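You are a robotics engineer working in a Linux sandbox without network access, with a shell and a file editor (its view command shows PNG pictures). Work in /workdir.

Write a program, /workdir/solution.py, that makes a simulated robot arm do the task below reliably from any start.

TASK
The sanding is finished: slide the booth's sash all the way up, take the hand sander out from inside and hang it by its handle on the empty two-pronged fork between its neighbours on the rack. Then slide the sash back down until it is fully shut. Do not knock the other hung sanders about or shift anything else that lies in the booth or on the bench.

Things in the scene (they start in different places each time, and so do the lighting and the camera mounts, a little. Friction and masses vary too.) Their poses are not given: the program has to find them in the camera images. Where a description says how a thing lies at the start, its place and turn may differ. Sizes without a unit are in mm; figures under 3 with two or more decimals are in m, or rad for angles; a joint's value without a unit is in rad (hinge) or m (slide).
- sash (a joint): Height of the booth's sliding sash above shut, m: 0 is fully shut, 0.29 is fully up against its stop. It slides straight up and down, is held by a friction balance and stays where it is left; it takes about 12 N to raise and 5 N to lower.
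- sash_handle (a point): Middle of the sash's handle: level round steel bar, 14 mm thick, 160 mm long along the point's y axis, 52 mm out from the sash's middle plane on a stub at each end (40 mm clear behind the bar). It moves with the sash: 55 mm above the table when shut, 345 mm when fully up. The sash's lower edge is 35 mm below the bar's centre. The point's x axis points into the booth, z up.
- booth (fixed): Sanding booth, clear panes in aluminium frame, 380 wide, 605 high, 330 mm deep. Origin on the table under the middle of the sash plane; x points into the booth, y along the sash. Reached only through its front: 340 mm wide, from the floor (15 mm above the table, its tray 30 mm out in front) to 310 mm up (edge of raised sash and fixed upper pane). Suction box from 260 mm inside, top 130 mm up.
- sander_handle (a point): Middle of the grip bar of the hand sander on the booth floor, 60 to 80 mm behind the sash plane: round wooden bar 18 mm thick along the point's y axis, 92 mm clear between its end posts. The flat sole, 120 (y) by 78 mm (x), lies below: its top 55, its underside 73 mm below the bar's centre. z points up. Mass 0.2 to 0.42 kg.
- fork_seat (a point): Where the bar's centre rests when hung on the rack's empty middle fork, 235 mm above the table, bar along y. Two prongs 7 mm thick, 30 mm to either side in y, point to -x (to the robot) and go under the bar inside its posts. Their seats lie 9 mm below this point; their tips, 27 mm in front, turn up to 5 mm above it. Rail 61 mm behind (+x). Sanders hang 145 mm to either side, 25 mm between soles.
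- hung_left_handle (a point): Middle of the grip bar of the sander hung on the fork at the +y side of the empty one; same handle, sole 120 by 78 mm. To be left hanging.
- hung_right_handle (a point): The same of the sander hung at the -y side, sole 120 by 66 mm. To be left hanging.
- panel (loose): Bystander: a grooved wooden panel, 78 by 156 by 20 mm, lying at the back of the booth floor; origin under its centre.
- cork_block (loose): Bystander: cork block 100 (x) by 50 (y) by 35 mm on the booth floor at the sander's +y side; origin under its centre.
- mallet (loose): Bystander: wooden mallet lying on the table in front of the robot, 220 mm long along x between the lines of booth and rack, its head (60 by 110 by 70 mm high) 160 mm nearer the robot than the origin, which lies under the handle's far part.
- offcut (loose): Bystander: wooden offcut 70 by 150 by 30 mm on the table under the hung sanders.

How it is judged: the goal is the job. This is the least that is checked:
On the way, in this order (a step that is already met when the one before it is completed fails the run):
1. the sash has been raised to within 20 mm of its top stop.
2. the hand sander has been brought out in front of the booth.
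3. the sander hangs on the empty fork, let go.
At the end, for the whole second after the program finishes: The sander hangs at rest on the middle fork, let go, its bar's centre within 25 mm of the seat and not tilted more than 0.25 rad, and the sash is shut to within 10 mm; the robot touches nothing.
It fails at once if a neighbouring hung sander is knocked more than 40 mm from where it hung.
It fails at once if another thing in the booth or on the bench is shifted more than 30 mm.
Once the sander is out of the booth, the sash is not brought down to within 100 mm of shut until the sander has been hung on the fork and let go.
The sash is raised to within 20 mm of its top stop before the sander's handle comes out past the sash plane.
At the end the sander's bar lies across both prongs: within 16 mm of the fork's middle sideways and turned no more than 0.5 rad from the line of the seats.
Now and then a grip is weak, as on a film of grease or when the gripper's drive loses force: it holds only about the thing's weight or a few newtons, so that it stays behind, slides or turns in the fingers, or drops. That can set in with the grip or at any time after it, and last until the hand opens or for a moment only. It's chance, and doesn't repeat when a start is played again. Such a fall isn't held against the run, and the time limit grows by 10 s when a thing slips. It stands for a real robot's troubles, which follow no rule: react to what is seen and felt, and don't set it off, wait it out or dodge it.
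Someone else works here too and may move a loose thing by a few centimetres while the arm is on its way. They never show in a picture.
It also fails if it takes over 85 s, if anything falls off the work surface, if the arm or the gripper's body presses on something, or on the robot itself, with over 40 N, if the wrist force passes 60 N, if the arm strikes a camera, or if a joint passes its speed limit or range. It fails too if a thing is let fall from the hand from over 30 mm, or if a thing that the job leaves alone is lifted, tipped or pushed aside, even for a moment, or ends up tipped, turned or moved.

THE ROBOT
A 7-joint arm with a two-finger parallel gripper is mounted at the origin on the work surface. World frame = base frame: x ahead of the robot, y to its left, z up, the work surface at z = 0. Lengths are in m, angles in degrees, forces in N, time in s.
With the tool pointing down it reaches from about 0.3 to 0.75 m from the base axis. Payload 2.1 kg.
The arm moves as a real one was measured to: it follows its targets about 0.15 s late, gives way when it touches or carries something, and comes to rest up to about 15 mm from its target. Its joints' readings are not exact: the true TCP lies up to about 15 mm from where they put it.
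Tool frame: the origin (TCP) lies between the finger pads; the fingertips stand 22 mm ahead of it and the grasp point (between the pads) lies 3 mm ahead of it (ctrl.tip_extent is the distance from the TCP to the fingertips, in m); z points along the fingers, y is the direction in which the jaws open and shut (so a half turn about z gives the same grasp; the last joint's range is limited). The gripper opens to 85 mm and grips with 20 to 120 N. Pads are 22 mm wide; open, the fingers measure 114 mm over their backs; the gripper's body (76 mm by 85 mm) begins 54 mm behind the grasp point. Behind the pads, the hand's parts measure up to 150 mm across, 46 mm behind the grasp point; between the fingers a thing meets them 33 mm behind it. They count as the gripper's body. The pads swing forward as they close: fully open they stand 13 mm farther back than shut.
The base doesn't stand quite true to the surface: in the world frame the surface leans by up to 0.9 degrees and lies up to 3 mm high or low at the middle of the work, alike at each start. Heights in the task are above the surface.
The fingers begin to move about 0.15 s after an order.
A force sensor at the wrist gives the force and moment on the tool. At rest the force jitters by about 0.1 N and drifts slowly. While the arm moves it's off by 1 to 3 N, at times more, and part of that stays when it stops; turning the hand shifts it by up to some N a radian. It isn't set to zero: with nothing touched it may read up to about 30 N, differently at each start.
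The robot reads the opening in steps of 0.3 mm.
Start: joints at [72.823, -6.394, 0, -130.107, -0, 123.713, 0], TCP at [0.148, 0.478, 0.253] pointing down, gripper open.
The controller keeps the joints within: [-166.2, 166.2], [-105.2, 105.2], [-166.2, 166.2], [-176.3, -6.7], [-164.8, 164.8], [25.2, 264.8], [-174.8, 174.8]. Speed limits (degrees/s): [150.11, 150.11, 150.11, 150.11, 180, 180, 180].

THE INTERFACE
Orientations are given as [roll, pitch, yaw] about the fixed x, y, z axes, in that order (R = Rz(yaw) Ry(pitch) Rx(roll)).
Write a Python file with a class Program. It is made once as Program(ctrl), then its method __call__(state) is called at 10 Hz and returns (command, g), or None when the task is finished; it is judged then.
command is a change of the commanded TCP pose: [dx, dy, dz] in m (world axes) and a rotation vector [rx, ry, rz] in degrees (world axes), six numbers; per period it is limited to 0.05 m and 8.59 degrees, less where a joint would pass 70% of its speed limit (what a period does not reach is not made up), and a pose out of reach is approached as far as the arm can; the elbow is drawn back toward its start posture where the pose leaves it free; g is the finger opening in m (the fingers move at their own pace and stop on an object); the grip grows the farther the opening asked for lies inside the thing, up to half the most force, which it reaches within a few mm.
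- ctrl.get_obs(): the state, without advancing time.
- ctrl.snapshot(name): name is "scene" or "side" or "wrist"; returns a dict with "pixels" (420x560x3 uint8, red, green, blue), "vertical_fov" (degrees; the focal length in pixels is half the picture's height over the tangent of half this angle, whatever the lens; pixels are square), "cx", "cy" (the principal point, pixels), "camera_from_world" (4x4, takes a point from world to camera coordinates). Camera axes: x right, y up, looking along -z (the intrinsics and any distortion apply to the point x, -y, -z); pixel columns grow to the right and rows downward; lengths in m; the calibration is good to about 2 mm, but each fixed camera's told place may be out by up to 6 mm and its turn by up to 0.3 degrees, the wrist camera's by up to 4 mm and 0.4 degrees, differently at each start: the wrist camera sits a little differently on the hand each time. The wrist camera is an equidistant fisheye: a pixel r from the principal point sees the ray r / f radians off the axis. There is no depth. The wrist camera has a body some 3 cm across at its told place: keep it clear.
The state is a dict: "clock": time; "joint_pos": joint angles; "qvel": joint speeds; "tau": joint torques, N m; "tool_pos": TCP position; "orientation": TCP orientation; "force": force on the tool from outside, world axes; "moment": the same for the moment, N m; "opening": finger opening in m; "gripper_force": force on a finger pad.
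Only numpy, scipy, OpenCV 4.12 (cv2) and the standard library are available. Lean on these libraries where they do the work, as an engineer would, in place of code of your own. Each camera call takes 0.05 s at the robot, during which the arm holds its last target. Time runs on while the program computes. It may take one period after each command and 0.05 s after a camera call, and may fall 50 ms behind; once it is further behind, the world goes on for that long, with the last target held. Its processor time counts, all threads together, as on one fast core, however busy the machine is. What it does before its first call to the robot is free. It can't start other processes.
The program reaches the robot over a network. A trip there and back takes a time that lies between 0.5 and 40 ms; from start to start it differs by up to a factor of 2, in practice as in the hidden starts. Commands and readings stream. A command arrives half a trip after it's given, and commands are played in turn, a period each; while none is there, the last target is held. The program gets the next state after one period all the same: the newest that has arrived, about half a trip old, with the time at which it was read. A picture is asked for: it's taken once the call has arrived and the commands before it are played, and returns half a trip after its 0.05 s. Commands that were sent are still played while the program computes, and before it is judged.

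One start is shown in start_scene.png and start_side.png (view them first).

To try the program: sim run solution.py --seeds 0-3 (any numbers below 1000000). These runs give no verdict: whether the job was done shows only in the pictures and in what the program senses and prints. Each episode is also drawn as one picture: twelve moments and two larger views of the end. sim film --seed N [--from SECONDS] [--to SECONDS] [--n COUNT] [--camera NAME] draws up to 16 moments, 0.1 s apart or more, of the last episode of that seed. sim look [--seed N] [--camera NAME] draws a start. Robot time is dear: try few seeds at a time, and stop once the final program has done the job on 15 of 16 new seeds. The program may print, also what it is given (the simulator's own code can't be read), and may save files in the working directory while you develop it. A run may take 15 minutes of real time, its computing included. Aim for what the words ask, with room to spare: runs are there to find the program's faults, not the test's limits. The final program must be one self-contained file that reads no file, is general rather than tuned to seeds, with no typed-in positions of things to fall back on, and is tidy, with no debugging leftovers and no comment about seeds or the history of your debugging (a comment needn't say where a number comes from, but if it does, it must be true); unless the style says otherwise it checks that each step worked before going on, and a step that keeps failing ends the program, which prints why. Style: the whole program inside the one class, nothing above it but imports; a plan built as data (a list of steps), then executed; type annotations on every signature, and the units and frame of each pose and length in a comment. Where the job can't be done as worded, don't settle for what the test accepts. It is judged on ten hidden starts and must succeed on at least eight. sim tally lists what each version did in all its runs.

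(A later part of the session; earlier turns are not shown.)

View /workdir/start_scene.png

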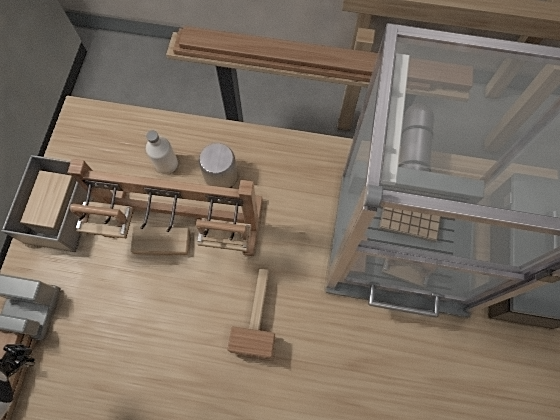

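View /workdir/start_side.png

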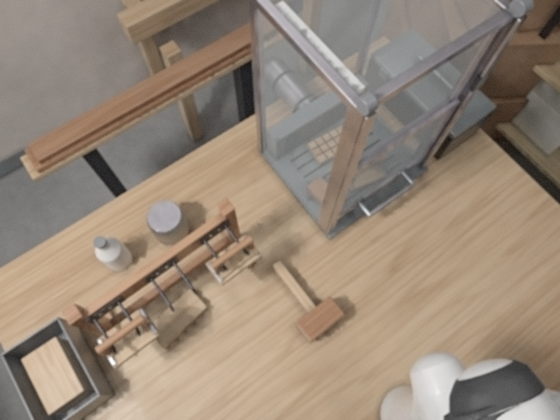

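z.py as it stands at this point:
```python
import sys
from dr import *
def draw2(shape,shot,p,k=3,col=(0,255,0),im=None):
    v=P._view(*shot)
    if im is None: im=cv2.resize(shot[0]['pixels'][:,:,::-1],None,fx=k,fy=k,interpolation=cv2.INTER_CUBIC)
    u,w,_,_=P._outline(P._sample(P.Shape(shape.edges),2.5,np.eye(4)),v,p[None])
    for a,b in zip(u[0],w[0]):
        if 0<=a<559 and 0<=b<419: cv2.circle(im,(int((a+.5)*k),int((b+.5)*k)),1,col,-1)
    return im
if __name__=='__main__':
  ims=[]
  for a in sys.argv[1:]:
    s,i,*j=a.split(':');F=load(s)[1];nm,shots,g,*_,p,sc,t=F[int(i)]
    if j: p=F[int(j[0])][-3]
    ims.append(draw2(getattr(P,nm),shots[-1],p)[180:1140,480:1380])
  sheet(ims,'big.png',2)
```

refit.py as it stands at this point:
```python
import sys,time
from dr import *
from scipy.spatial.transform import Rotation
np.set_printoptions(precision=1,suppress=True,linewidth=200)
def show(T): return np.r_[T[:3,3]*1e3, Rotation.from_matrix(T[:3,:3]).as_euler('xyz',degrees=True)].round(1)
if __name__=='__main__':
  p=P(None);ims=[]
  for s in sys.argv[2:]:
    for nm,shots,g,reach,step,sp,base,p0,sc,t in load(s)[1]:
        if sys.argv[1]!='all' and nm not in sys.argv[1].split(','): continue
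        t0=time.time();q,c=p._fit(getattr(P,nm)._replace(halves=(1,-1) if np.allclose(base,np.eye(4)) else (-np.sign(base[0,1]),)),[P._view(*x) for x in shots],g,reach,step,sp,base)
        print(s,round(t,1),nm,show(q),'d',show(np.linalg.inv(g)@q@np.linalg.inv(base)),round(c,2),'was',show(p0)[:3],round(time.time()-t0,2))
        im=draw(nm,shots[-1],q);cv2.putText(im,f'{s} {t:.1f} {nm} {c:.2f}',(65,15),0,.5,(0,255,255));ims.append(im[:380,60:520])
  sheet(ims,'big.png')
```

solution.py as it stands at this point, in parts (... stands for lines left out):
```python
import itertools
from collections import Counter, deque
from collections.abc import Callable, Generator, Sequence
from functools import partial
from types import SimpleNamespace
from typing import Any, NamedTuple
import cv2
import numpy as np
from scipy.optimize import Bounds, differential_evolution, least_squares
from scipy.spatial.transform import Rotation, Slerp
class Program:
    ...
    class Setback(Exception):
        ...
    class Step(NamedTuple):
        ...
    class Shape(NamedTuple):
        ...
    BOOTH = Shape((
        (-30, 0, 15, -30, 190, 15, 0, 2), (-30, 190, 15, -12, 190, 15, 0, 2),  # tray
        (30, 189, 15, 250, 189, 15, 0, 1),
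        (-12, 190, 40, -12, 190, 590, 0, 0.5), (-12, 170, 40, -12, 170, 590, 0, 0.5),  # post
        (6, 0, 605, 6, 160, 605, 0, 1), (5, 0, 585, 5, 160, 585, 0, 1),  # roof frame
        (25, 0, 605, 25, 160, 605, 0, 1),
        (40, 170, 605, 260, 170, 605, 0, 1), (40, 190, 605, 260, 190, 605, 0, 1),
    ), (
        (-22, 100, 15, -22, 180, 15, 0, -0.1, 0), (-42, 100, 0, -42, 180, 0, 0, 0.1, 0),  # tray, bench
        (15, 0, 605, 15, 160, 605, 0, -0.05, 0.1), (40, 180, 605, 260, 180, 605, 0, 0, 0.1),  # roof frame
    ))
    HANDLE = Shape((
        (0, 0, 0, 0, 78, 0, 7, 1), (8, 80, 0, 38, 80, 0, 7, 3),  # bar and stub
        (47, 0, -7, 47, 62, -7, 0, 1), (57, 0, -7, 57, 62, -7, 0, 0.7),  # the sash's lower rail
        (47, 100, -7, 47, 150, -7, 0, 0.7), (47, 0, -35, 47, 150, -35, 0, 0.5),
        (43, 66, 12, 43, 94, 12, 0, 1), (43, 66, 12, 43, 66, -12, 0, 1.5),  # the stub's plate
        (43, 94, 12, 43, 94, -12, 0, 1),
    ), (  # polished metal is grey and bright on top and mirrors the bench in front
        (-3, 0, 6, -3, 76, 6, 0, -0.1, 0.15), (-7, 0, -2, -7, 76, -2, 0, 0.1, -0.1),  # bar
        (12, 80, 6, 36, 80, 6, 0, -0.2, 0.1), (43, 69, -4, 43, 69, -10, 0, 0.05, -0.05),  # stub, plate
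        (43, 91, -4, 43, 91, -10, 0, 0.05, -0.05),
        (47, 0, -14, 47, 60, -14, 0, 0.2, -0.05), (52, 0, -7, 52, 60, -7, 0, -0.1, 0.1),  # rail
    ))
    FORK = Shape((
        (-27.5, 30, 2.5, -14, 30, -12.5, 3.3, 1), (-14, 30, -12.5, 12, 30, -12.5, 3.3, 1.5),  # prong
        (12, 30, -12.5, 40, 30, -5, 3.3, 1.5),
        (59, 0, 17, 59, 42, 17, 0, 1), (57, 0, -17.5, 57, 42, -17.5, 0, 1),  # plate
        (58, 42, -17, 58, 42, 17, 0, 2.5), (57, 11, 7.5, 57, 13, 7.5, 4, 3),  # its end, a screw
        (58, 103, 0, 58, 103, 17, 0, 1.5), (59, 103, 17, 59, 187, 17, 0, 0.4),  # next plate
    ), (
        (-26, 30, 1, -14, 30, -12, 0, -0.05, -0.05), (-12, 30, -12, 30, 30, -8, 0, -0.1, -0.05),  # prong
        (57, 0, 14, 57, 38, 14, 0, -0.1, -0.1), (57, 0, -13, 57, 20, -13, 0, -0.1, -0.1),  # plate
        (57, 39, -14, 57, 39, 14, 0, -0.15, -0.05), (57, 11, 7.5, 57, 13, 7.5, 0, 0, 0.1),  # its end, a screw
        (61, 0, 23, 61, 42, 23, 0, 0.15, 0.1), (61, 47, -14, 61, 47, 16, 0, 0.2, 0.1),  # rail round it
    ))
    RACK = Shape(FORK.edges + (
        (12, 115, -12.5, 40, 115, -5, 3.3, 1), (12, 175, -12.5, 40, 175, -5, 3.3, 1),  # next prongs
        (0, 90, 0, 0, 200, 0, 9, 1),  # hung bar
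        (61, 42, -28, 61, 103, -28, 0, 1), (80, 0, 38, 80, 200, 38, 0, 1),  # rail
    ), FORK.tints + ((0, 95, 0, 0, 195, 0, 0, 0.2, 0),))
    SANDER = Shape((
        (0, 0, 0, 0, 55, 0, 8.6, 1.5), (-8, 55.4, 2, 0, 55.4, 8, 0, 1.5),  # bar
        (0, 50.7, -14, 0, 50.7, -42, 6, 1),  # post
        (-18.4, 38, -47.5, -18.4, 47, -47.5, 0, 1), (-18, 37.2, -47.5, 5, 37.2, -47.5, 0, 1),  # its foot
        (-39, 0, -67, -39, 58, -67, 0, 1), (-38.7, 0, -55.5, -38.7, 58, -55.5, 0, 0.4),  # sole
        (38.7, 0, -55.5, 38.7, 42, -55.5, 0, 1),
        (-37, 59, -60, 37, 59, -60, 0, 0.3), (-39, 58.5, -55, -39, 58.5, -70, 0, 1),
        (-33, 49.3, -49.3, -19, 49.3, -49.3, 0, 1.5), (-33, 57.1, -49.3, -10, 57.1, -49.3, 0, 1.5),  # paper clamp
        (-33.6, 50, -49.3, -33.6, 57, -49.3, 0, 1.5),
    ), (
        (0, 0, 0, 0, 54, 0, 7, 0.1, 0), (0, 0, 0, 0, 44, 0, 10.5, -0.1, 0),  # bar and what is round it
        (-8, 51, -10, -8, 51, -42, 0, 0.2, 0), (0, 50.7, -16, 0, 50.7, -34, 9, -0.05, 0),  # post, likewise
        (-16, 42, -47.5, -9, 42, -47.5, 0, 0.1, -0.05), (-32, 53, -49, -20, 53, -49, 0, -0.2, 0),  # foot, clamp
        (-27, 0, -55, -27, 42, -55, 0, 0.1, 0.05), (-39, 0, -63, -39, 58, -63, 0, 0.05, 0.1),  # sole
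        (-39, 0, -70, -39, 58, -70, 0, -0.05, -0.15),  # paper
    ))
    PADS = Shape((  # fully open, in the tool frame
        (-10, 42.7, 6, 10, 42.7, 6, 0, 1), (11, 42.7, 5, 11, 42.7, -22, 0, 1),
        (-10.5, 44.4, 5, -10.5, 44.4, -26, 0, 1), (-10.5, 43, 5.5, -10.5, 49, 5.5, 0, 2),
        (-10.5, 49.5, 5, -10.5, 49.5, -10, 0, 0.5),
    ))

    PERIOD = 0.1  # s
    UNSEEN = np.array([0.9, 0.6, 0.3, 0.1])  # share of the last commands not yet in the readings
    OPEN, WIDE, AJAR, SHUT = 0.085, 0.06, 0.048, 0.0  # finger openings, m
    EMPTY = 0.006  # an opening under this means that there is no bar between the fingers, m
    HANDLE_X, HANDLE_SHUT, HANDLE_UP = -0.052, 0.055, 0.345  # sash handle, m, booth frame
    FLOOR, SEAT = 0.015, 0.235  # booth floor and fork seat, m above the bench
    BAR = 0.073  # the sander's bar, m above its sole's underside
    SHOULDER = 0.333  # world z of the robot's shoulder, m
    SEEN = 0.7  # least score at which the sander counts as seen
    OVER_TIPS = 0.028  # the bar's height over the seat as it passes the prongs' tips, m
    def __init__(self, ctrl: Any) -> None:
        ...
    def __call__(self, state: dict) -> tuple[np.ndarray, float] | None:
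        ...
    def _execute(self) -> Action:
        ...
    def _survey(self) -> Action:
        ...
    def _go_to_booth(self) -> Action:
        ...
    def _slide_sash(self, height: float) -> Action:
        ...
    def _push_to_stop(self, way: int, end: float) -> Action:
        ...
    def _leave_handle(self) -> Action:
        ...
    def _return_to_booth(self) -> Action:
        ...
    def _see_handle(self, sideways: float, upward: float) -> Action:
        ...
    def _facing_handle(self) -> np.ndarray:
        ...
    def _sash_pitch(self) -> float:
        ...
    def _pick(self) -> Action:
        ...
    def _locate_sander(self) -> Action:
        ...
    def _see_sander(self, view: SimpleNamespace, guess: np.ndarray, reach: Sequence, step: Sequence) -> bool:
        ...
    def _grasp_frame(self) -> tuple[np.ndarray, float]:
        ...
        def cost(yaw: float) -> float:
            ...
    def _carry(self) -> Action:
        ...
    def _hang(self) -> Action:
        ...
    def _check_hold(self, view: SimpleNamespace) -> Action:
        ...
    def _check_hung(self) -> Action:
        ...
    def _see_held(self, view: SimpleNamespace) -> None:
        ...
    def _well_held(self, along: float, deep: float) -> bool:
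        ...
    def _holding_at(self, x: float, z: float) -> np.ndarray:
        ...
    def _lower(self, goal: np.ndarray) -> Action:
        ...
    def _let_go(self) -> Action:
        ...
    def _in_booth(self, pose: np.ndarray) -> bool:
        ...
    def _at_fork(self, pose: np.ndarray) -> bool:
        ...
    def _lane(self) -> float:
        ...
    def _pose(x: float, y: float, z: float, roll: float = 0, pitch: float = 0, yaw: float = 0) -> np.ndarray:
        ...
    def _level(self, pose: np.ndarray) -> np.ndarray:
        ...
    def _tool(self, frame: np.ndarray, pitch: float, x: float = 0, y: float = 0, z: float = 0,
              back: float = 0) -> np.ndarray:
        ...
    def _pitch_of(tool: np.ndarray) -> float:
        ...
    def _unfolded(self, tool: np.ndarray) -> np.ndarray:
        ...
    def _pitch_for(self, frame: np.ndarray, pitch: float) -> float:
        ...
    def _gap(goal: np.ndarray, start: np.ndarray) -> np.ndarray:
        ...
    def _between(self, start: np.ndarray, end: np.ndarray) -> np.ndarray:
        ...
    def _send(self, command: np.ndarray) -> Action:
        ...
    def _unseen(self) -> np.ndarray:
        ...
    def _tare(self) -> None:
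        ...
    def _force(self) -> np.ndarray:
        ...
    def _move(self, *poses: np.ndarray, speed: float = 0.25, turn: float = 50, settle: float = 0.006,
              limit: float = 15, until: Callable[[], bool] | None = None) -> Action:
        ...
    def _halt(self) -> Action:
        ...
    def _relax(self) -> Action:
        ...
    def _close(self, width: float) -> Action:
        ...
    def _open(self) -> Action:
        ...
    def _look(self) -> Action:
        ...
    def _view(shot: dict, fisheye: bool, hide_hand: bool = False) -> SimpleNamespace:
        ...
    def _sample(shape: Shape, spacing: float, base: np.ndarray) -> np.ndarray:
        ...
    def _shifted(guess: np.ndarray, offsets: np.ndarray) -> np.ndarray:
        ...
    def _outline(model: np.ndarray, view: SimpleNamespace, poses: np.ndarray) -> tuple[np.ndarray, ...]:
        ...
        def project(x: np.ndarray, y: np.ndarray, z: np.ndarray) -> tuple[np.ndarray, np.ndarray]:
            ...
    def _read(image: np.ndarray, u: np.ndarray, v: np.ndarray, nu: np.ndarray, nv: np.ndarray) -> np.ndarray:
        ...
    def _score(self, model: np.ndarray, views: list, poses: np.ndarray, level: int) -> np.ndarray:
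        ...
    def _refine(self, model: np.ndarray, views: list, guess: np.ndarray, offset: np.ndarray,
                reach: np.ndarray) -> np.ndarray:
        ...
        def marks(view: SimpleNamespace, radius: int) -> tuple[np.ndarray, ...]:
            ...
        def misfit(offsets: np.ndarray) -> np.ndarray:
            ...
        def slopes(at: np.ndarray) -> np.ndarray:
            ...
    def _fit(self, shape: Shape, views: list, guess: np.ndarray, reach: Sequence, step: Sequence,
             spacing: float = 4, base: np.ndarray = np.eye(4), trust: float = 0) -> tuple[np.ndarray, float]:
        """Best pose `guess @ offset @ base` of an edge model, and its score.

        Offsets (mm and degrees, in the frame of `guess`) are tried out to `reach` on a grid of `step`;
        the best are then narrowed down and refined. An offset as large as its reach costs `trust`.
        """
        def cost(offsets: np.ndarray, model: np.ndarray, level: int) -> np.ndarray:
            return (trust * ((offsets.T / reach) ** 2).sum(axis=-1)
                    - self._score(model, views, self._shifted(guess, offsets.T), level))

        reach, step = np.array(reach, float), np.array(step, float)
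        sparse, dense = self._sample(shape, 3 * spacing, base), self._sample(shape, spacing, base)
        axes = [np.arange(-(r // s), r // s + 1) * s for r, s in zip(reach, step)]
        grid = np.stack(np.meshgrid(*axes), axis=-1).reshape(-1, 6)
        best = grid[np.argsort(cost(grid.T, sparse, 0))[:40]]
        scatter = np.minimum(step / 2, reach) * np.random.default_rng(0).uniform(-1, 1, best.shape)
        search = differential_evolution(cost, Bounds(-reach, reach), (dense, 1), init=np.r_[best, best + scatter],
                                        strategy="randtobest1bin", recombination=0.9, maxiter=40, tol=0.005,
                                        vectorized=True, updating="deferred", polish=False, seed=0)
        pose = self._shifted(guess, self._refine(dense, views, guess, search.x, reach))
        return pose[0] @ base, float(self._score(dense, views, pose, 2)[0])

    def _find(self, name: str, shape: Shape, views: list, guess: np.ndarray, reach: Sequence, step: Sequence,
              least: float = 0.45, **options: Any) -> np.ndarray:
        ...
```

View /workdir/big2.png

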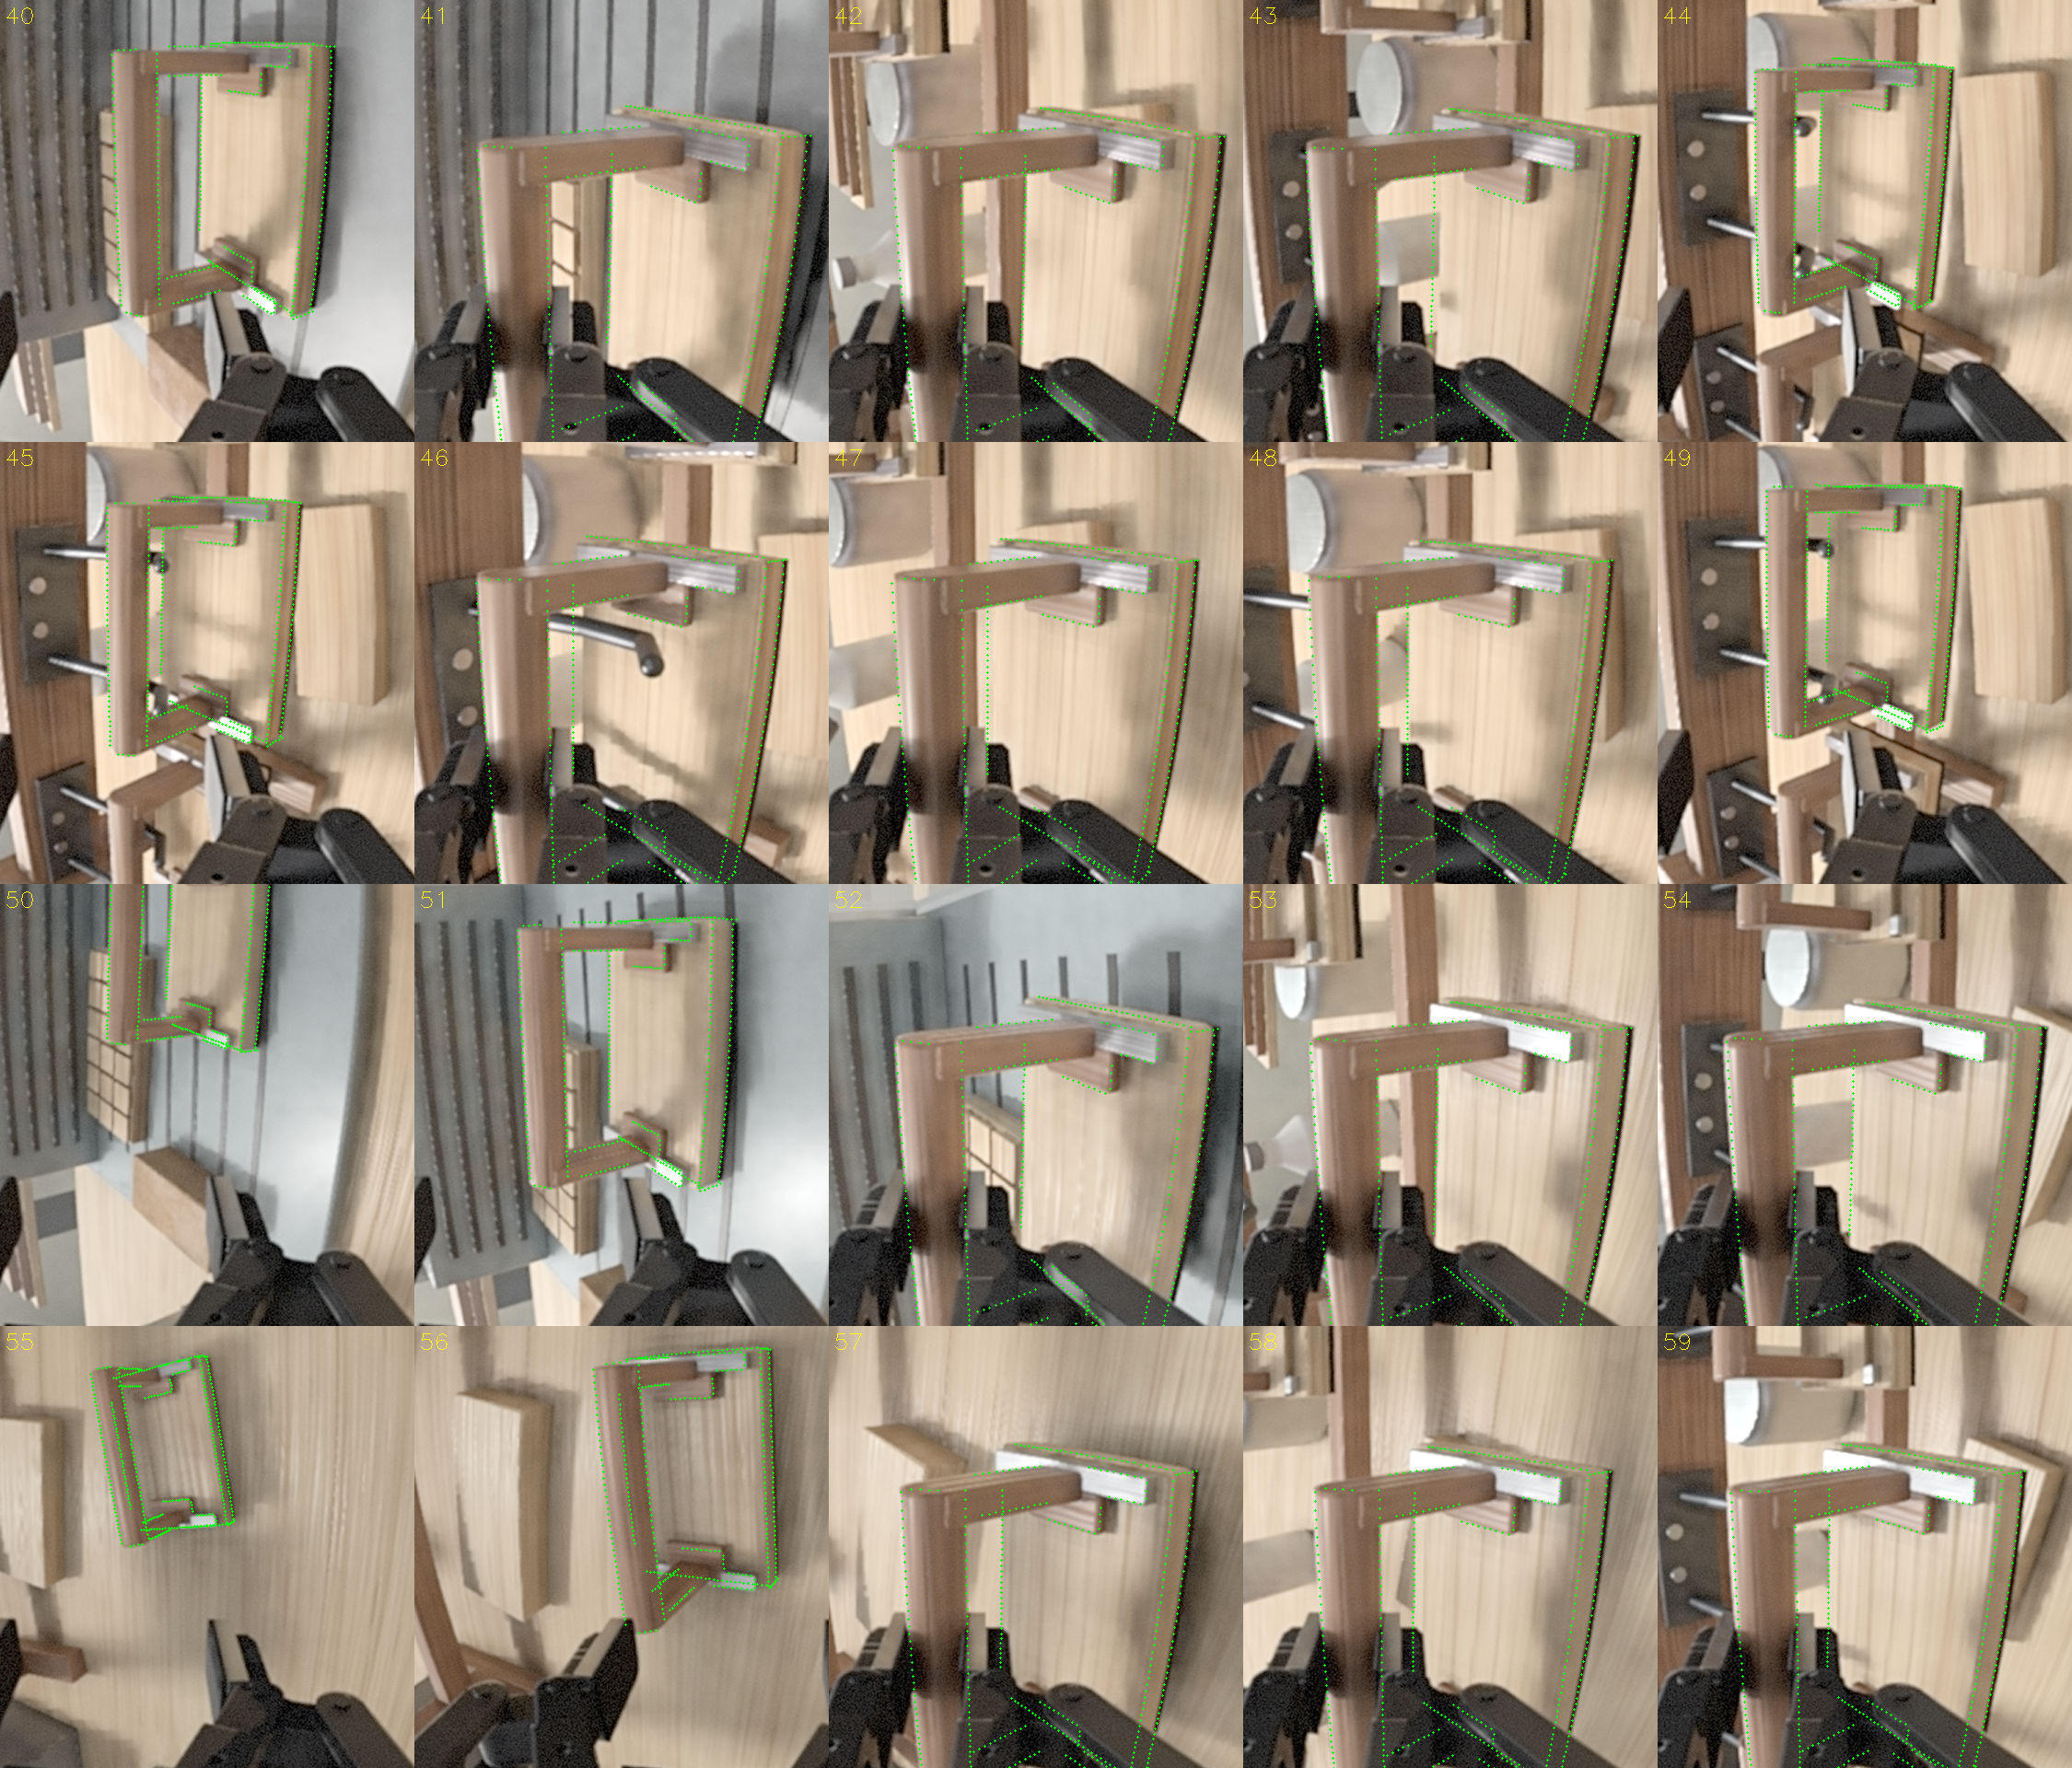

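```bash
cd /workdir && export OMP_NUM_THREADS=1; cat > train.py <<'E'
import sys,pickle
from z import *
from scipy.optimize import differential_evolution as DE, minimize, Bounds
np.set_printoptions(precision=2,suppress=True,linewidth=200)
p=P(None);D=[d for i,d in enumerate(pickle.load(open('truth.pkl','rb'))) if i not in (4,14,17,60,61,62,63)]
E=list(P.SANDER.edges)+[(-8.2,46,-3,-8.2,55,-3,0,0),(-39,0,-73,-39,58,-73,0,0),(20,57.1,-49.3,33,57.1,-49.3,0,0),(33.6,50,-49.3,33.6,57,-49.3,0,0),(-33.6,50,-55,-33.6,57,-55,0,0)]
T=list(P.SANDER.tints)+[(0,0,0,0,54,0,0,0,0),(-3,0,-55,-3,30,-55,0,0,0),(33,0,-55,33,30,-55,0,0,0),(-36,0,-55,-36,45,-55,0,0,0),(-39,0,-76.5,-39,58,-76.5,0,0,0),(22,53,-49,32,53,-49,0,0,0),(-32,45,-55,-23,45,-55,0,0,0),(-16,32,-55,0,32,-55,0,0,0),(-37,50,-55,-37,57,-55,0,0,0),(-4,59,4,4,59,4,0,0,0),(-5,52.5,6,0,52.5,8,0,0,0)]
ln=np.array([np.linalg.norm(np.subtract(e[:3],e[3:6]))*(2 if e[6] else 1) for e in E])
w0=np.r_[ln*[e[7] for e in E]/(ln@[e[7] for e in E]),np.ravel([(t[7]*(2 if t[6] else 1),t[8]*(2 if t[6] else 1)) for t in T])]
def model(h):
    ms=[p._sample(P.Shape(((*l[:7],1),),(),h),4,np.eye(4)) for l in E+T];M=np.zeros((sum(map(len,ms)),4,len(w0)),np.float32);k=0
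    for j,m in enumerate(ms):
        if j<len(E): M[k:k+len(m),1,j]=1/len(m)
        else: c=len(E)+2*(j-len(E));M[k:k+len(m),2,c]=M[k:k+len(m),3,c+1]=1/len(m)
        k+=len(m)
    return np.vstack(ms),M.reshape(-1,len(w0))
MM={h:model(h) for h in [(1,-1),(1,),(-1,)]}
V=[P._view(*d[1]) for d in D]
def feats(i,o,level=1):
    fn,shot,q,held,h,base=D[i];m,M=MM[tuple(map(int,h))];poses=p._shifted(q@np.linalg.inv(base),o)@base
    return p._read(V[i].maps[level],*p._outline(m,V[i],poses)).reshape(len(poses),-1)@M
def loss(o): return .35*np.clip(np.sqrt((o[:,:3]**2).sum(1)/12**2+(o[:,3:]**2).sum(1)/12**2)-.25,0,1)
def mine(i,w,seed,aug=1):
    r=np.array((20,1.5,24,40,18,.7) if D[i][3] else (20,14,20,10,24,14))
    res=DE(lambda x:-(feats(i,x.T)@w+aug*loss(x.T)),Bounds(-r,r),popsize=12,maxiter=35,strategy='randtobest1bin',recombination=.9,vectorized=True,updating='deferred',polish=False,seed=seed,tol=0)
    return np.r_[[res.x],res.population[::12]]
w=w0.copy();N=[np.zeros((1,6)) for _ in D]
pos=[feats(i,np.zeros(6))[0] for i in range(len(D))]
hold=sys.argv[1] if len(sys.argv)>1 else 'none'
for it in range(9):
    for i in range(len(D)): N[i]=np.r_[N[i],mine(i,w,it)]
    F=[feats(i,N[i])-pos[i] for i in range(len(D))];L=[loss(n) for n in N]
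    print(it,'slack',np.mean([(f@w+l).max() for f,l in zip(F,L)]).round(3),'worst',np.sort([(f@w)[l>.15].max() for f,l in zip(F,L)])[-5:],'held-out',np.sort([(f@w)[l>.15].max() for f,l,d in zip(F,L,D) if hold in d[0]])[-4:],flush=True)
    def obj(w):
        c=.35*((w-w0*.5)**2).sum();g=.7*(w-w0*.5)
        for f,l,d in zip(F,L,D):
            if hold in d[0]: continue
            s=f@w+l;e=np.exp((s-s.max())/.02);c+=(s.max()+.02*np.log(e.sum()))/len(D);g+=e@f/e.sum()/len(D)
        return c,g
    w=minimize(obj,w,jac=True,method='L-BFGS-B',bounds=[(0,None)]*len(E)+[(None,None)]*(2*len(T))).x
for j,e in enumerate(E): print(e,w0[j].round(3),w[j].round(3),(w[j]/ln[j]*400).round(2),np.mean([x[j] for x in pos]).round(2))
for j,t in enumerate(T): c=len(E)+2*j;print(t,w0[c:c+2],w[c:c+2],np.mean([x[c:c+2] for x in pos],0),np.std([x[c:c+2] for x in pos],0))
print(w[:len(E)].sum(),np.array([x@w for x in pos]))
E
time python3 train.py r022
```

```text
0 slack 0.331 worst [0.09 0.13 0.15 0.16 0.2 ] held-out [0.01 0.04 0.15 0.2 ]
1 slack 0.298 worst [0.13 0.13 0.14 0.16 0.26] held-out [-0.04  0.01  0.11  0.26]
2 slack 0.214 worst [0.   0.01 0.01 0.02 0.05] held-out [-0.06 -0.04  0.    0.01]
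3 slack 0.214 worst [-0.02 -0.    0.01  0.02  0.07] held-out [-0.09 -0.07  0.02  0.07]
4 slack 0.22 worst [-0.02  0.    0.01  0.01  0.05] held-out [-0.1  -0.06  0.01  0.05]
5 slack 0.222 worst [-0.02 -0.01 -0.    0.    0.03] held-out [-0.08 -0.07 -0.01  0.03]
6 slack 0.222 worst [-0.02 -0.   -0.    0.    0.02] held-out [-0.08 -0.07 -0.02  0.02]
7 slack 0.223 worst [-0.01  0.    0.    0.02  0.03] held-out [-0.08 -0.07 -0.01  0.03]
8 slack 0.225 worst [-0.01  0.    0.01  0.02  0.03] held-out [-0.08 -0.07 -0.01  0.03]
(0, 0, 0, 0, 55, 0, 8.6, 1.5) 0.334 0.214 0.78 0.33
(-8, 55.4, 2, 0, 55.4, 8, 0, 1.5) 0.03 0.079 3.17 0.41
(0, 50.7, -14, 0, 50.7, -42, 6, 1) 0.113 0.106 0.75 0.37
(-18.4, 38, -47.5, -18.4, 47, -47.5, 0, 1) 0.018 0.049 2.19 0.53
(-18, 37.2, -47.5, 5, 37.2, -47.5, 0, 1) 0.047 0.1 1.74 0.22
(-39, 0, -67, -39, 58, -67, 0, 1) 0.117 0.134 0.92 0.47
(-38.7, 0, -55.5, -38.7, 58, -55.5, 0, 0.4) 0.047 0.107 0.74 0.31
(38.7, 0, -55.5, 38.7, 42, -55.5, 0, 1) 0.085 0.19 1.81 0.4
(-37, 59, -60, 37, 59, -60, 0, 0.3) 0.045 0.078 0.42 0.25
(-39, 58.5, -55, -39, 58.5, -70, 0, 1) 0.03 0.08 2.12 0.32
(-33, 49.3, -49.3, -19, 49.3, -49.3, 0, 1.5) 0.042 0.1 2.85 0.57
(-33, 57.1, -49.3, -10, 57.1, -49.3, 0, 1.5) 0.07 0.082 1.42 0.36
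(-33.6, 50, -49.3, -33.6, 57, -49.3, 0, 1.5) 0.021 0.131 7.51 0.55
(-8.2, 46, -3, -8.2, 55, -3, 0, 0) 0.0 0.0 0.0 0.02
(-39, 0, -73, -39, 58, -73, 0, 0) 0.0 0.0 0.0 0.19
(20, 57.1, -49.3, 33, 57.1, -49.3, 0, 0) 0.0 0.079 2.44 0.27
(33.6, 50, -49.3, 33.6, 57, -49.3, 0, 0) 0.0 0.054 3.07 0.22
(-33.6, 50, -55, -33.6, 57, -55, 0, 0) 0.0 0.036 2.04 0.34
(0, 0, 0, 0, 54, 0, 7, 0.1, 0) [0.2 0. ] [0.12 0.04] [ 0.46 -0.01] [0.14 0.18]
(0, 0, 0, 0, 44, 0, 10.5, -0.1, 0) [-0.2  0. ] [-0.11 -0.04] [-0.17  0.17] [0.2  0.23]
(-8, 51, -10, -8, 51, -42, 0, 0.2, 0) [0.2 0. ] [ 0.13 -0.01] [ 0.87 -0.62] [0.1  0.29]
(0, 50.7, -16, 0, 50.7, -34, 9, -0.05, 0) [-0.1  0. ] [-0.09  0.03] [-0.3  0.3] [0.35 0.27]
(-16, 42, -47.5, -9, 42, -47.5, 0, 0.1, -0.05) [ 0.1  -0.05] [0.03 0.01] [ 0.41 -0.23] [0.29 0.31]
(-32, 53, -49, -20, 53, -49, 0, -0.2, 0) [-0.2  0. ] [-0.12  0.02] [-0.74  0.45] [0.2 0.3]
(-27, 0, -55, -27, 42, -55, 0, 0.1, 0.05) [0.1  0.05] [0.04 0.03] [-0.06  0.33] [0.08 0.23]
(-39, 0, -63, -39, 58, -63, 0, 0.05, 0.1) [0.05 0.1 ] [0.05 0.08] [ 0.37 -0.34] [0.23 0.39]
(-39, 0, -70, -39, 58, -70, 0, -0.05, -0.15) [-0.05 -0.15] [-0.04 -0.11] [-0.1  -0.65] [0.36 0.24]
(0, 0, 0, 0, 54, 0, 0, 0, 0) [0. 0.] [-0.01  0.  ] [ 0.66 -0.25] [0.09 0.32]
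(-3, 0, -55, -3, 30, -55, 0, 0, 0) [0. 0.] [-0.01 -0.01] [-0.11  0.2 ] [0.18 0.28]
(33, 0, -55, 33, 30, -55, 0, 0, 0) [0. 0.] [0.03 0.05] [-0.13  0.39] [0.26 0.42]
(-36, 0, -55, -36, 45, -55, 0, 0, 0) [0. 0.] [-0.03  0.03] [0.01 0.3 ] [0.12 0.25]
(-39, 0, -76.5, -39, 58, -76.5, 0, 0, 0) [0. 0.] [-0.02  0.  ] [-0.45 -0.26] [0.45 0.45]
(22, 53, -49, 32, 53, -49, 0, 0, 0) [0. 0.] [-0.06  0.  ] [-0.2   0.18] [0.53 0.5 ]
(-32, 45, -55, -23, 45, -55, 0, 0, 0) [0. 0.] [-0.   -0.01] [-0.06  0.31] [0.13 0.3 ]
(-16, 32, -55, 0, 32, -55, 0, 0, 0) [0. 0.] [-0.02  0.  ] [-0.06  0.18] [0.2  0.31]
(-37, 50, -55, -37, 57, -55, 0, 0, 0) [0. 0.] [-0.02  0.04] [0.03 0.19] [0.14 0.32]
(-4, 59, 4, 4, 59, 4, 0, 0, 0) [0. 0.] [-0.04 -0.01] [-0.25  0.08] [0.47 0.45]
(-5, 52.5, 6, 0, 52.5, 8, 0, 0, 0) [0. 0.] [0.03 0.06] [0.27 0.42] [0.22 0.33]
1.6176952963051612 [1.07 1.02 1.21 1.12 0.86 1.05 0.82 0.97 0.93 0.81 0.93 1.14 1.12 1.14 1.   1.17 1.07 1.36 1.22 1.09 1.31 1.22 1.09 1.33 1.14 0.84 0.79 1.17 1.12 1.22 1.21 1.17 1.33 1.02 1.06 1.23 1.18 1.14 1.32
 1.12 0.97 0.92 0.87 0.99 0.99 1.18 0.93 1.26 1.31 1.39 1.06 1.08 0.88 0.93 1.19 1.13 1.17]

real	0m49.285s
user	0m48.594s
sys	0m0.672s
```

```bash
cd /workdir && export OMP_NUM_THREADS=1; python3 - <<'E'
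s=open('solution.py').read()
def rep(a,b,n=1):
    global s
    assert s.count(a)==n,(a,s.count(a))
    s=s.replace(a,b)
def cut(a,b,new):
    global s
    i=s.index(a);j=s.index(b,i);s=s[:i]+new+s[j:]
cut("    SANDER = Shape((","    PADS = Shape((",'''    SANDER = Shape((
        (0, 0, 0, 0, 55, 0, 8.6, 0.8), (-8, 55.4, 2, 0, 55.4, 8, 0, 3),  # bar
        (0, 50.7, -14, 0, 50.7, -42, 6, 0.8),  # post
        (-18.4, 38, -47.5, -18.4, 47, -47.5, 0, 2.5), (-18, 37.2, -47.5, 5, 37.2, -47.5, 0, 1.8),  # its foot
        (-39, 0, -67, -39, 58, -67, 0, 1), (-38.7, 0, -55.5, -38.7, 58, -55.5, 0, 0.7),  # sole
        (38.7, 0, -55.5, 38.7, 42, -55.5, 0, 1.6),
        (-37, 59, -60, 37, 59, -60, 0, 0.4), (-39, 58.5, -55, -39, 58.5, -70, 0, 2),
        (-33, 49.3, -49.3, -19, 49.3, -49.3, 0, 3), (-33, 57.1, -49.3, -10, 57.1, -49.3, 0, 1.4),  # paper clamp
        (-33.6, 50, -49.3, -33.6, 57, -49.3, 0, 7), (20, 57.1, -49.3, 33, 57.1, -49.3, 0, 2.4),
        (33.6, 50, -49.3, 33.6, 57, -49.3, 0, 3),
    ), (
        (0, 0, 0, 0, 54, 0, 7, 0.04, 0.01), (0, 0, 0, 0, 44, 0, 10.5, -0.035, -0.01),  # bar and what is round it
        (-8, 51, -10, -8, 51, -42, 0, 0.09, 0), (0, 50.7, -16, 0, 50.7, -34, 9, -0.03, 0.01),  # post, likewise
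        (-32, 53, -49, -20, 53, -49, 0, -0.08, 0.01), (22, 53, -49, 32, 53, -49, 0, -0.04, 0),  # clamp
        (-36, 0, -55, -36, 45, -55, 0, 0, 0.05), (33, 0, -55, 33, 30, -55, 0, 0.03, 0.03),  # sole
        (-39, 0, -63, -39, 58, -63, 0, 0.03, 0.03), (-39, 0, -70, -39, 58, -70, 0, -0.03, -0.08),  # its face, paper
    ))
''')
rep('''An offset as large as its reach costs `trust`.''','''Straying from `guess` by several steps costs `trust`.''')
rep('''            return (trust * ((offsets.T / reach) ** 2).sum(axis=-1)
                    - self._score(model, views, self._shifted(guess, offsets.T), level))
''','''            near = np.exp(-((offsets.T / step) ** 2).sum(axis=-1) / 4)
            return -self._score(model, views, self._shifted(guess, offsets.T), level) - trust * near
''')
open('solution.py','w').write(s)
E
cat > ev.py <<'E'
import pickle,sys
from z import *
from refit import show
p=P(None);D=pickle.load(open('truth.pkl','rb'));rng=np.random.default_rng(1)
for i,(fn,shot,q,held,h,base) in enumerate(D):
    V=[P._view(*shot)];S=P.SANDER._replace(halves=h);out=[]
    if held:
        g0=q@np.linalg.inv(base)
        for o in [(0,0,0,0,0,0),(0,0,0,15,0,0),(0,0,0,-30,0,0),(0,0,-14,0,0,0),(12,0,-5,-5,8,0)]:
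            g=p._shifted(g0,np.array(o,float))[0]
            r,c=p._fit(S,V,g,(36,1.5,24,48,18,.7),(4,9,4,6,6,9),4,base,float(sys.argv[1]));e=show(np.linalg.inv(g0)@r@np.linalg.inv(base));out.append(f'{e[0]:3.0f}{e[2]:4.0f}{e[3]:4.0f}{e[4]:3.0f} {c:.2f}')
    else:
        g=p._level(q)@P._pose(*rng.uniform(-.03,.03,2),rng.uniform(-.004,.004),0,0,rng.uniform(-10,10))
        for reach,step in [((48,48,6,2,2,18),(6,6,6,9,9,6)),((112,112,20,2,2,90),(8,8,15,9,9,9))]:
            r,c=p._fit(S,V,g,reach,step);out.append(f'{show(np.linalg.inv(q)@r)} {c:.2f}')
        r,c=p._fit(S,V,g@P._pose(-.16,0,0),(90,90,20,2,2,90),(8,8,15,9,9,9));out.append(f'false {c:.2f}')
    print(i,'H' if held else ' ',' | '.join(out),flush=True)
E
python3 ev.py 0.06 | sort -k2,2 -s
```

```text
0   [ 0.6 -0.1 -0.6 -0.2  0.3 -0.3] 0.81 | [ 0.3 -0.1 -0.3 -0.2  0.3 -0.3] 0.80 | false 0.31
1   [ 0.  -0.5 -0.1  1.1  0.2  0.9] 0.72 | [-1.9 -0.   1.6 -0.6 -0.2 -1.2] 0.74 | false 0.15
7   [ 0.1 -0.1 -0.   0.1  0.1  0. ] 0.58 | [ 0.1 -0.  -0.   0.1  0.1  0. ] 0.58 | false 0.12
11   [ 0.2 -0.2 -0.2  0.6 -0.1  0.7] 0.67 | [ 0.1 -0.1 -0.1  0.5 -0.1  0.6] 0.67 | false 0.21
28   [ 3.   0.2 -3.4  0.2  1.4  0.1] 0.77 | [ 3.2  0.3 -3.6  0.1  1.4  0.1] 0.77 | false 0.23
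31   [ 1.3  0.6 -1.1 -0.6  1.2 -0.4] 0.84 | [ 1.6  0.7 -1.5 -0.6  1.3 -0.3] 0.84 | false 0.37
35   [ 0.1 -0.7 -0.2  0.1 -0.1  0.2] 0.92 | [ 0.1 -0.3 -0.2  0.2 -0.1  0.3] 0.92 | false 0.34
51   [ 0.1  0.4 -0.2  0.  -0.2 -0. ] 0.92 | [ 0.2  0.5 -0.2 -0.1 -0.2 -0.3] 0.92 | false 0.28
56   [ 0.1  0.3 -0.2 -0.4 -0.1 -0.2] 0.76 | [ 0.   0.3 -0.2 -0.5 -0.1 -0.2] 0.76 | false 0.20
5   [-0.   0.1  0.2 -0.2  0.1 -0.1] 0.64 | [ 0.2  0.  -0.   0.1  0.1  0.1] 0.65 | false 0.19
13   [-0.2  0.2  0.  -0.2 -0.1 -0.2] 0.77 | [-0.   0.3 -0.  -0.2 -0.1 -0.2] 0.77 | false 0.11
32   [-0.2  0.2  0.1 -0.2 -0.1 -0.1] 0.85 | [-0.   0.2  0.  -0.2 -0.1 -0.2] 0.85 | false 0.35
55   [-0.2  0.1  0.2 -0.2 -0.2 -0.1] 0.76 | [-0.   0.  -0.1 -0.1 -0.1  0.1] 0.76 | false 0.18
21   [-0.3  0.3  0.1 -0.6 -0.1 -0.7] 0.93 | [-0.   0.3 -0.1 -0.6 -0.  -0.7] 0.93 | false 0.18
22   [-0.3  0.2  0.1 -0.2 -0.2 -0.2] 0.78 | [-0.3  0.   0.1 -0.1 -0.2 -0.1] 0.77 | false 0.14
38   [-0.3  0.1  0.3 -0.   0.   0.1] 0.92 | [-0.1  0.1  0.1 -0.1  0.   0.2] 0.92 | false 0.30
40   [-0.3  0.1  0.1 -0.  -0.1  0.1] 0.80 | [-0.4  0.1  0.2 -0.  -0.1  0.1] 0.80 | false 0.24
15   [-0.4  0.3  0.1 -0.6 -0.1 -0.9] 0.88 | [-0.3  0.3  0.1 -0.6 -0.1 -1. ] 0.88 | false 0.40
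18   [-0.4  0.4  0.1 -0.9 -0.2 -1.3] 0.90 | [-0.1  0.4 -0.1 -0.9 -0.2 -1.2] 0.90 | false 0.34
6   [-0.5 -0.1  0.4  0.7 -0.1  0.9] 0.77 | [-0.6 -0.2  0.5  0.9 -0.1  1.2] 0.77 | false 0.31
19   [-0.5  0.2  0.2  0.1 -0.2  0.3] 0.74 | [-0.5  0.3  0.2  0.  -0.2  0.2] 0.74 | false 0.32
49   [-0.5  0.8 -0.1 -1.3 -0.4 -0.9] 0.71 | [120.5 -77.3  14.3  -1.4   0.    1. ] 0.48 | false 0.29
50   [-0.5  0.1  0.2 -0.5 -0.2 -0.9] 0.93 | [-0.3  0.2  0.  -0.6 -0.2 -1.1] 0.93 | false 0.40
29   [-0.6  0.1  0.4  0.5 -0.2  0.5] 0.63 | [-1.4  0.1  1.2  0.3 -0.1  0.1] 0.63 | false 0.13
39   [-0.6 -0.   0.5 -0.1 -0.1 -0.5] 0.87 | [-0.8 -0.2  0.8 -0.1  0.1 -0.5] 0.87 | false 0.38
44   [-0.6  0.1  0.3  0.2 -0.2  0.3] 0.70 | [-0.5  0.1  0.2  0.2 -0.2  0.3] 0.70 | false 0.27
12   [-0.7  0.   0.5 -0.4 -0.1 -0.9] 0.88 | [-0.7  0.   0.5 -0.4 -0.1 -0.8] 0.88 | false 0.42
16   [-0.7  0.5  1.  -0.9  0.3 -0.6] 0.72 | [-0.9  0.4  1.2 -0.8  0.3 -0.3] 0.71 | false 0.13
33   [-0.7  0.1  0.6  0.2 -0.3  0.2] 0.92 | [-0.7 -0.   0.5  0.2 -0.3  0.2] 0.92 | false 0.36
25   [-0.8  0.   0.5 -0.2 -0.7 -0.1] 0.75 | [-0.8  0.1  0.4 -0.2 -0.8 -0.2] 0.76 | false 0.18
45   [-1.   0.   0.8 -0.9  0.3 -1.3] 0.66 | [120.3   4.3  -2.4   0.1  -1.2   1.4] 0.49 | false 0.31
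24   [-1.2  0.   0.8 -0.5 -0.8 -0.9] 0.90 | [-1.2  0.1  0.7 -0.6 -0.8 -0.8] 0.90 | false 0.31
2 H   0  -0   0  0 0.85 |   0  -0  -0  0 0.85 |   0  -0  -0  0 0.85 |  -0  -0   0  0 0.85 |   0  -0  -0  0 0.86
3 H  -0   1  -2  1 0.83 |   0   1  -2  1 0.83 |  -0   1  -2  1 0.83 |  -0   0  -2  1 0.83 |   1   1  -2  0 0.83
4 H  -0  -1  -0  1 0.84 |   0  -1  -0  1 0.84 |  -0  -0  -0  1 0.83 |  -0  -1  -0  1 0.84 |   0  -1  -0  0 0.83
8 H   0  -1  -1 -0 0.65 |   0  -0  -1 -1 0.66 |   0  -1  -0  0 0.66 |   0  -1  -1 -0 0.65 |  -1  -1  -1  1 0.65
9 H   0   0  -0 -0 0.68 |   0   0  -0 -1 0.69 |   0  -0  -0  0 0.68 |   0  -0  -0 -0 0.68 |  -0  -0   0  0 0.67
10 H   0  -1  -1 -1 0.59 |   0  -1  -1 -2 0.61 |   0  -1  -1 -0 0.59 |   0  -2  -1 -1 0.59 |  -0  -2  -2  0 0.59
14 H   0  -0  -0 -1 0.77 |   1   1  -0 -2 0.77 |   1  -1  -0  0 0.78 |   0   0  -0 -1 0.77 |  -0  -0   0  1 0.76
17 H   0   3   0 -4 0.81 |   0   3   0 -4 0.82 |  -1   2   0 -2 0.79 |   0   3   0 -4 0.81 |  -1   2   0 -2 0.79
20 H   0  -0   0  0 0.91 |   0   0  -0 -0 0.91 |   0  -0  -0  0 0.92 |   0  -0  -0  0 0.91 |  -0  -0   0  1 0.89
23 H   0  -0  -0 -0 0.87 |   0  -0   0 -0 0.88 |   0  -1  -0  0 0.89 |   0  -1   0 -0 0.88 |  -0  -0   0  1 0.83
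26 H   0   0   0 -0 0.90 |   0   0  -0 -1 0.90 |   0   0   0  0 0.90 |   0   0   0 -1 0.90 |  -0   0   0  0 0.89
27 H   0   0  -0 -1 0.87 |   1   0  -0 -2 0.87 |   0  -0  -0 -0 0.87 |   0   0  -0 -1 0.87 |  -0   0  -0 -1 0.85
30 H  -0   0   0 -0 0.91 |   0   0   0 -0 0.91 |  -0   0  -0 -0 0.91 |  -0   0  -0 -0 0.91 |  -0   0   0 -0 0.89
34 H  -0  -0  -0 -0 0.82 |   1   0  -0 -1 0.84 |  -0  -1  -0  0 0.82 |   0  -0  -0 -1 0.83 |  -1  -1   0  1 0.80
36 H   0   0   0 -1 0.78 |   0   1  -0 -1 0.78 |  -0   0   0 -0 0.78 |   0   1   0 -1 0.78 |  -0  -0   0  0 0.76
37 H   0   0   0 -2 0.77 |   1   1  -0 -3 0.81 |  -0  -0   0 -0 0.76 |   0   0   0 -2 0.77 |  -1   0   0  0 0.77
41 H   0  -0   0  0 0.88 |   0   0  -0 -1 0.89 |   0  -0  -0  0 0.89 |   0   0   0 -0 0.88 |  -0  -0   0  1 0.86
42 H   0   0  -0 -0 0.83 |   0   0  -0 -0 0.84 |   0  -0  -0  0 0.84 |   0  -0  -0  0 0.83 |  -0  -0   0  0 0.82
43 H   0   2   2  0 0.78 |   0   2   2 -0 0.78 |   0   2   2  1 0.78 |   0   2   2  0 0.78 |  -0   2   3  1 0.75
46 H   0  -0   0  0 0.78 |   1   3   3 -0 0.75 |   0   3   4  1 0.75 |   0   4   3  0 0.74 |  -0   1   1  0 0.76
47 H   0   3   2 -0 0.76 |   1   7  -0 -1 0.81 |  -0  -4  -7 -0 0.75 |  -1  -6  -4  1 0.80 |  -1  -6  -4  1 0.80
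48 H   0   0   0 -0 0.86 |   0   0   0 -0 0.86 |  -0  -0  -0  0 0.86 |  -0  -0  -0 -0 0.86 |  -0   0   0  0 0.86
52 H   0   0   0 -0 0.91 |   0   1   0 -1 0.92 |   0  -0   0  0 0.91 |  -0   0   0 -0 0.92 |  -1   0   0  1 0.90
53 H   0   1   0 -2 0.84 |   1   2  -0 -3 0.85 |  -0   0   0 -0 0.80 |   0   1   0 -2 0.84 |  -1   1   0 -0 0.80
54 H   0  -0  -0 -2 0.84 |   1   0  -0 -3 0.84 |  -0  -0   0 -0 0.77 |   0  -0  -0 -2 0.83 |  -1   0   1 -1 0.78
57 H   1   1  -0 -2 0.86 |   1   1  -0 -2 0.86 |   0   0   0 -0 0.84 |   0   1  -0 -1 0.86 |  -0   1   0 -0 0.82
58 H   0   1   0 -2 0.84 |   1   1   0 -3 0.85 |  -0  -0   0  0 0.80 |   0   1   0 -2 0.84 |  -0   0   0  0 0.81
59 H   0  -0   0 -2 0.83 |   1  -1   0 -2 0.84 |  -0   1   0 -1 0.81 |   0  -1   0 -2 0.83 |   0   2   0 -2 0.83
60 H   0   1   0 -1 0.86 |   0   1   0 -2 0.86 |  -0   0   0 -0 0.83 |   0   1   0 -2 0.86 |  -0   0   0  0 0.83
61 H   1   5   3 -1 0.84 |   1   5   3 -2 0.83 |   0   3   3 -0 0.81 |   0   5   3 -1 0.83 |  -0   5   3 -1 0.82
62 H   0   1   0 -2 0.86 |   1   1   0 -2 0.86 |  -0   0   0 -0 0.82 |   0   1   0 -2 0.86 |  -0   0   0  0 0.83
63 H  -2  -9   5 -3 0.89 |  -0  -1   9 -3 0.83 |  -2  -2   9 -2 0.84 |  -2  -9   5 -3 0.89 |  -2  -9   5 -3 0.86
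```

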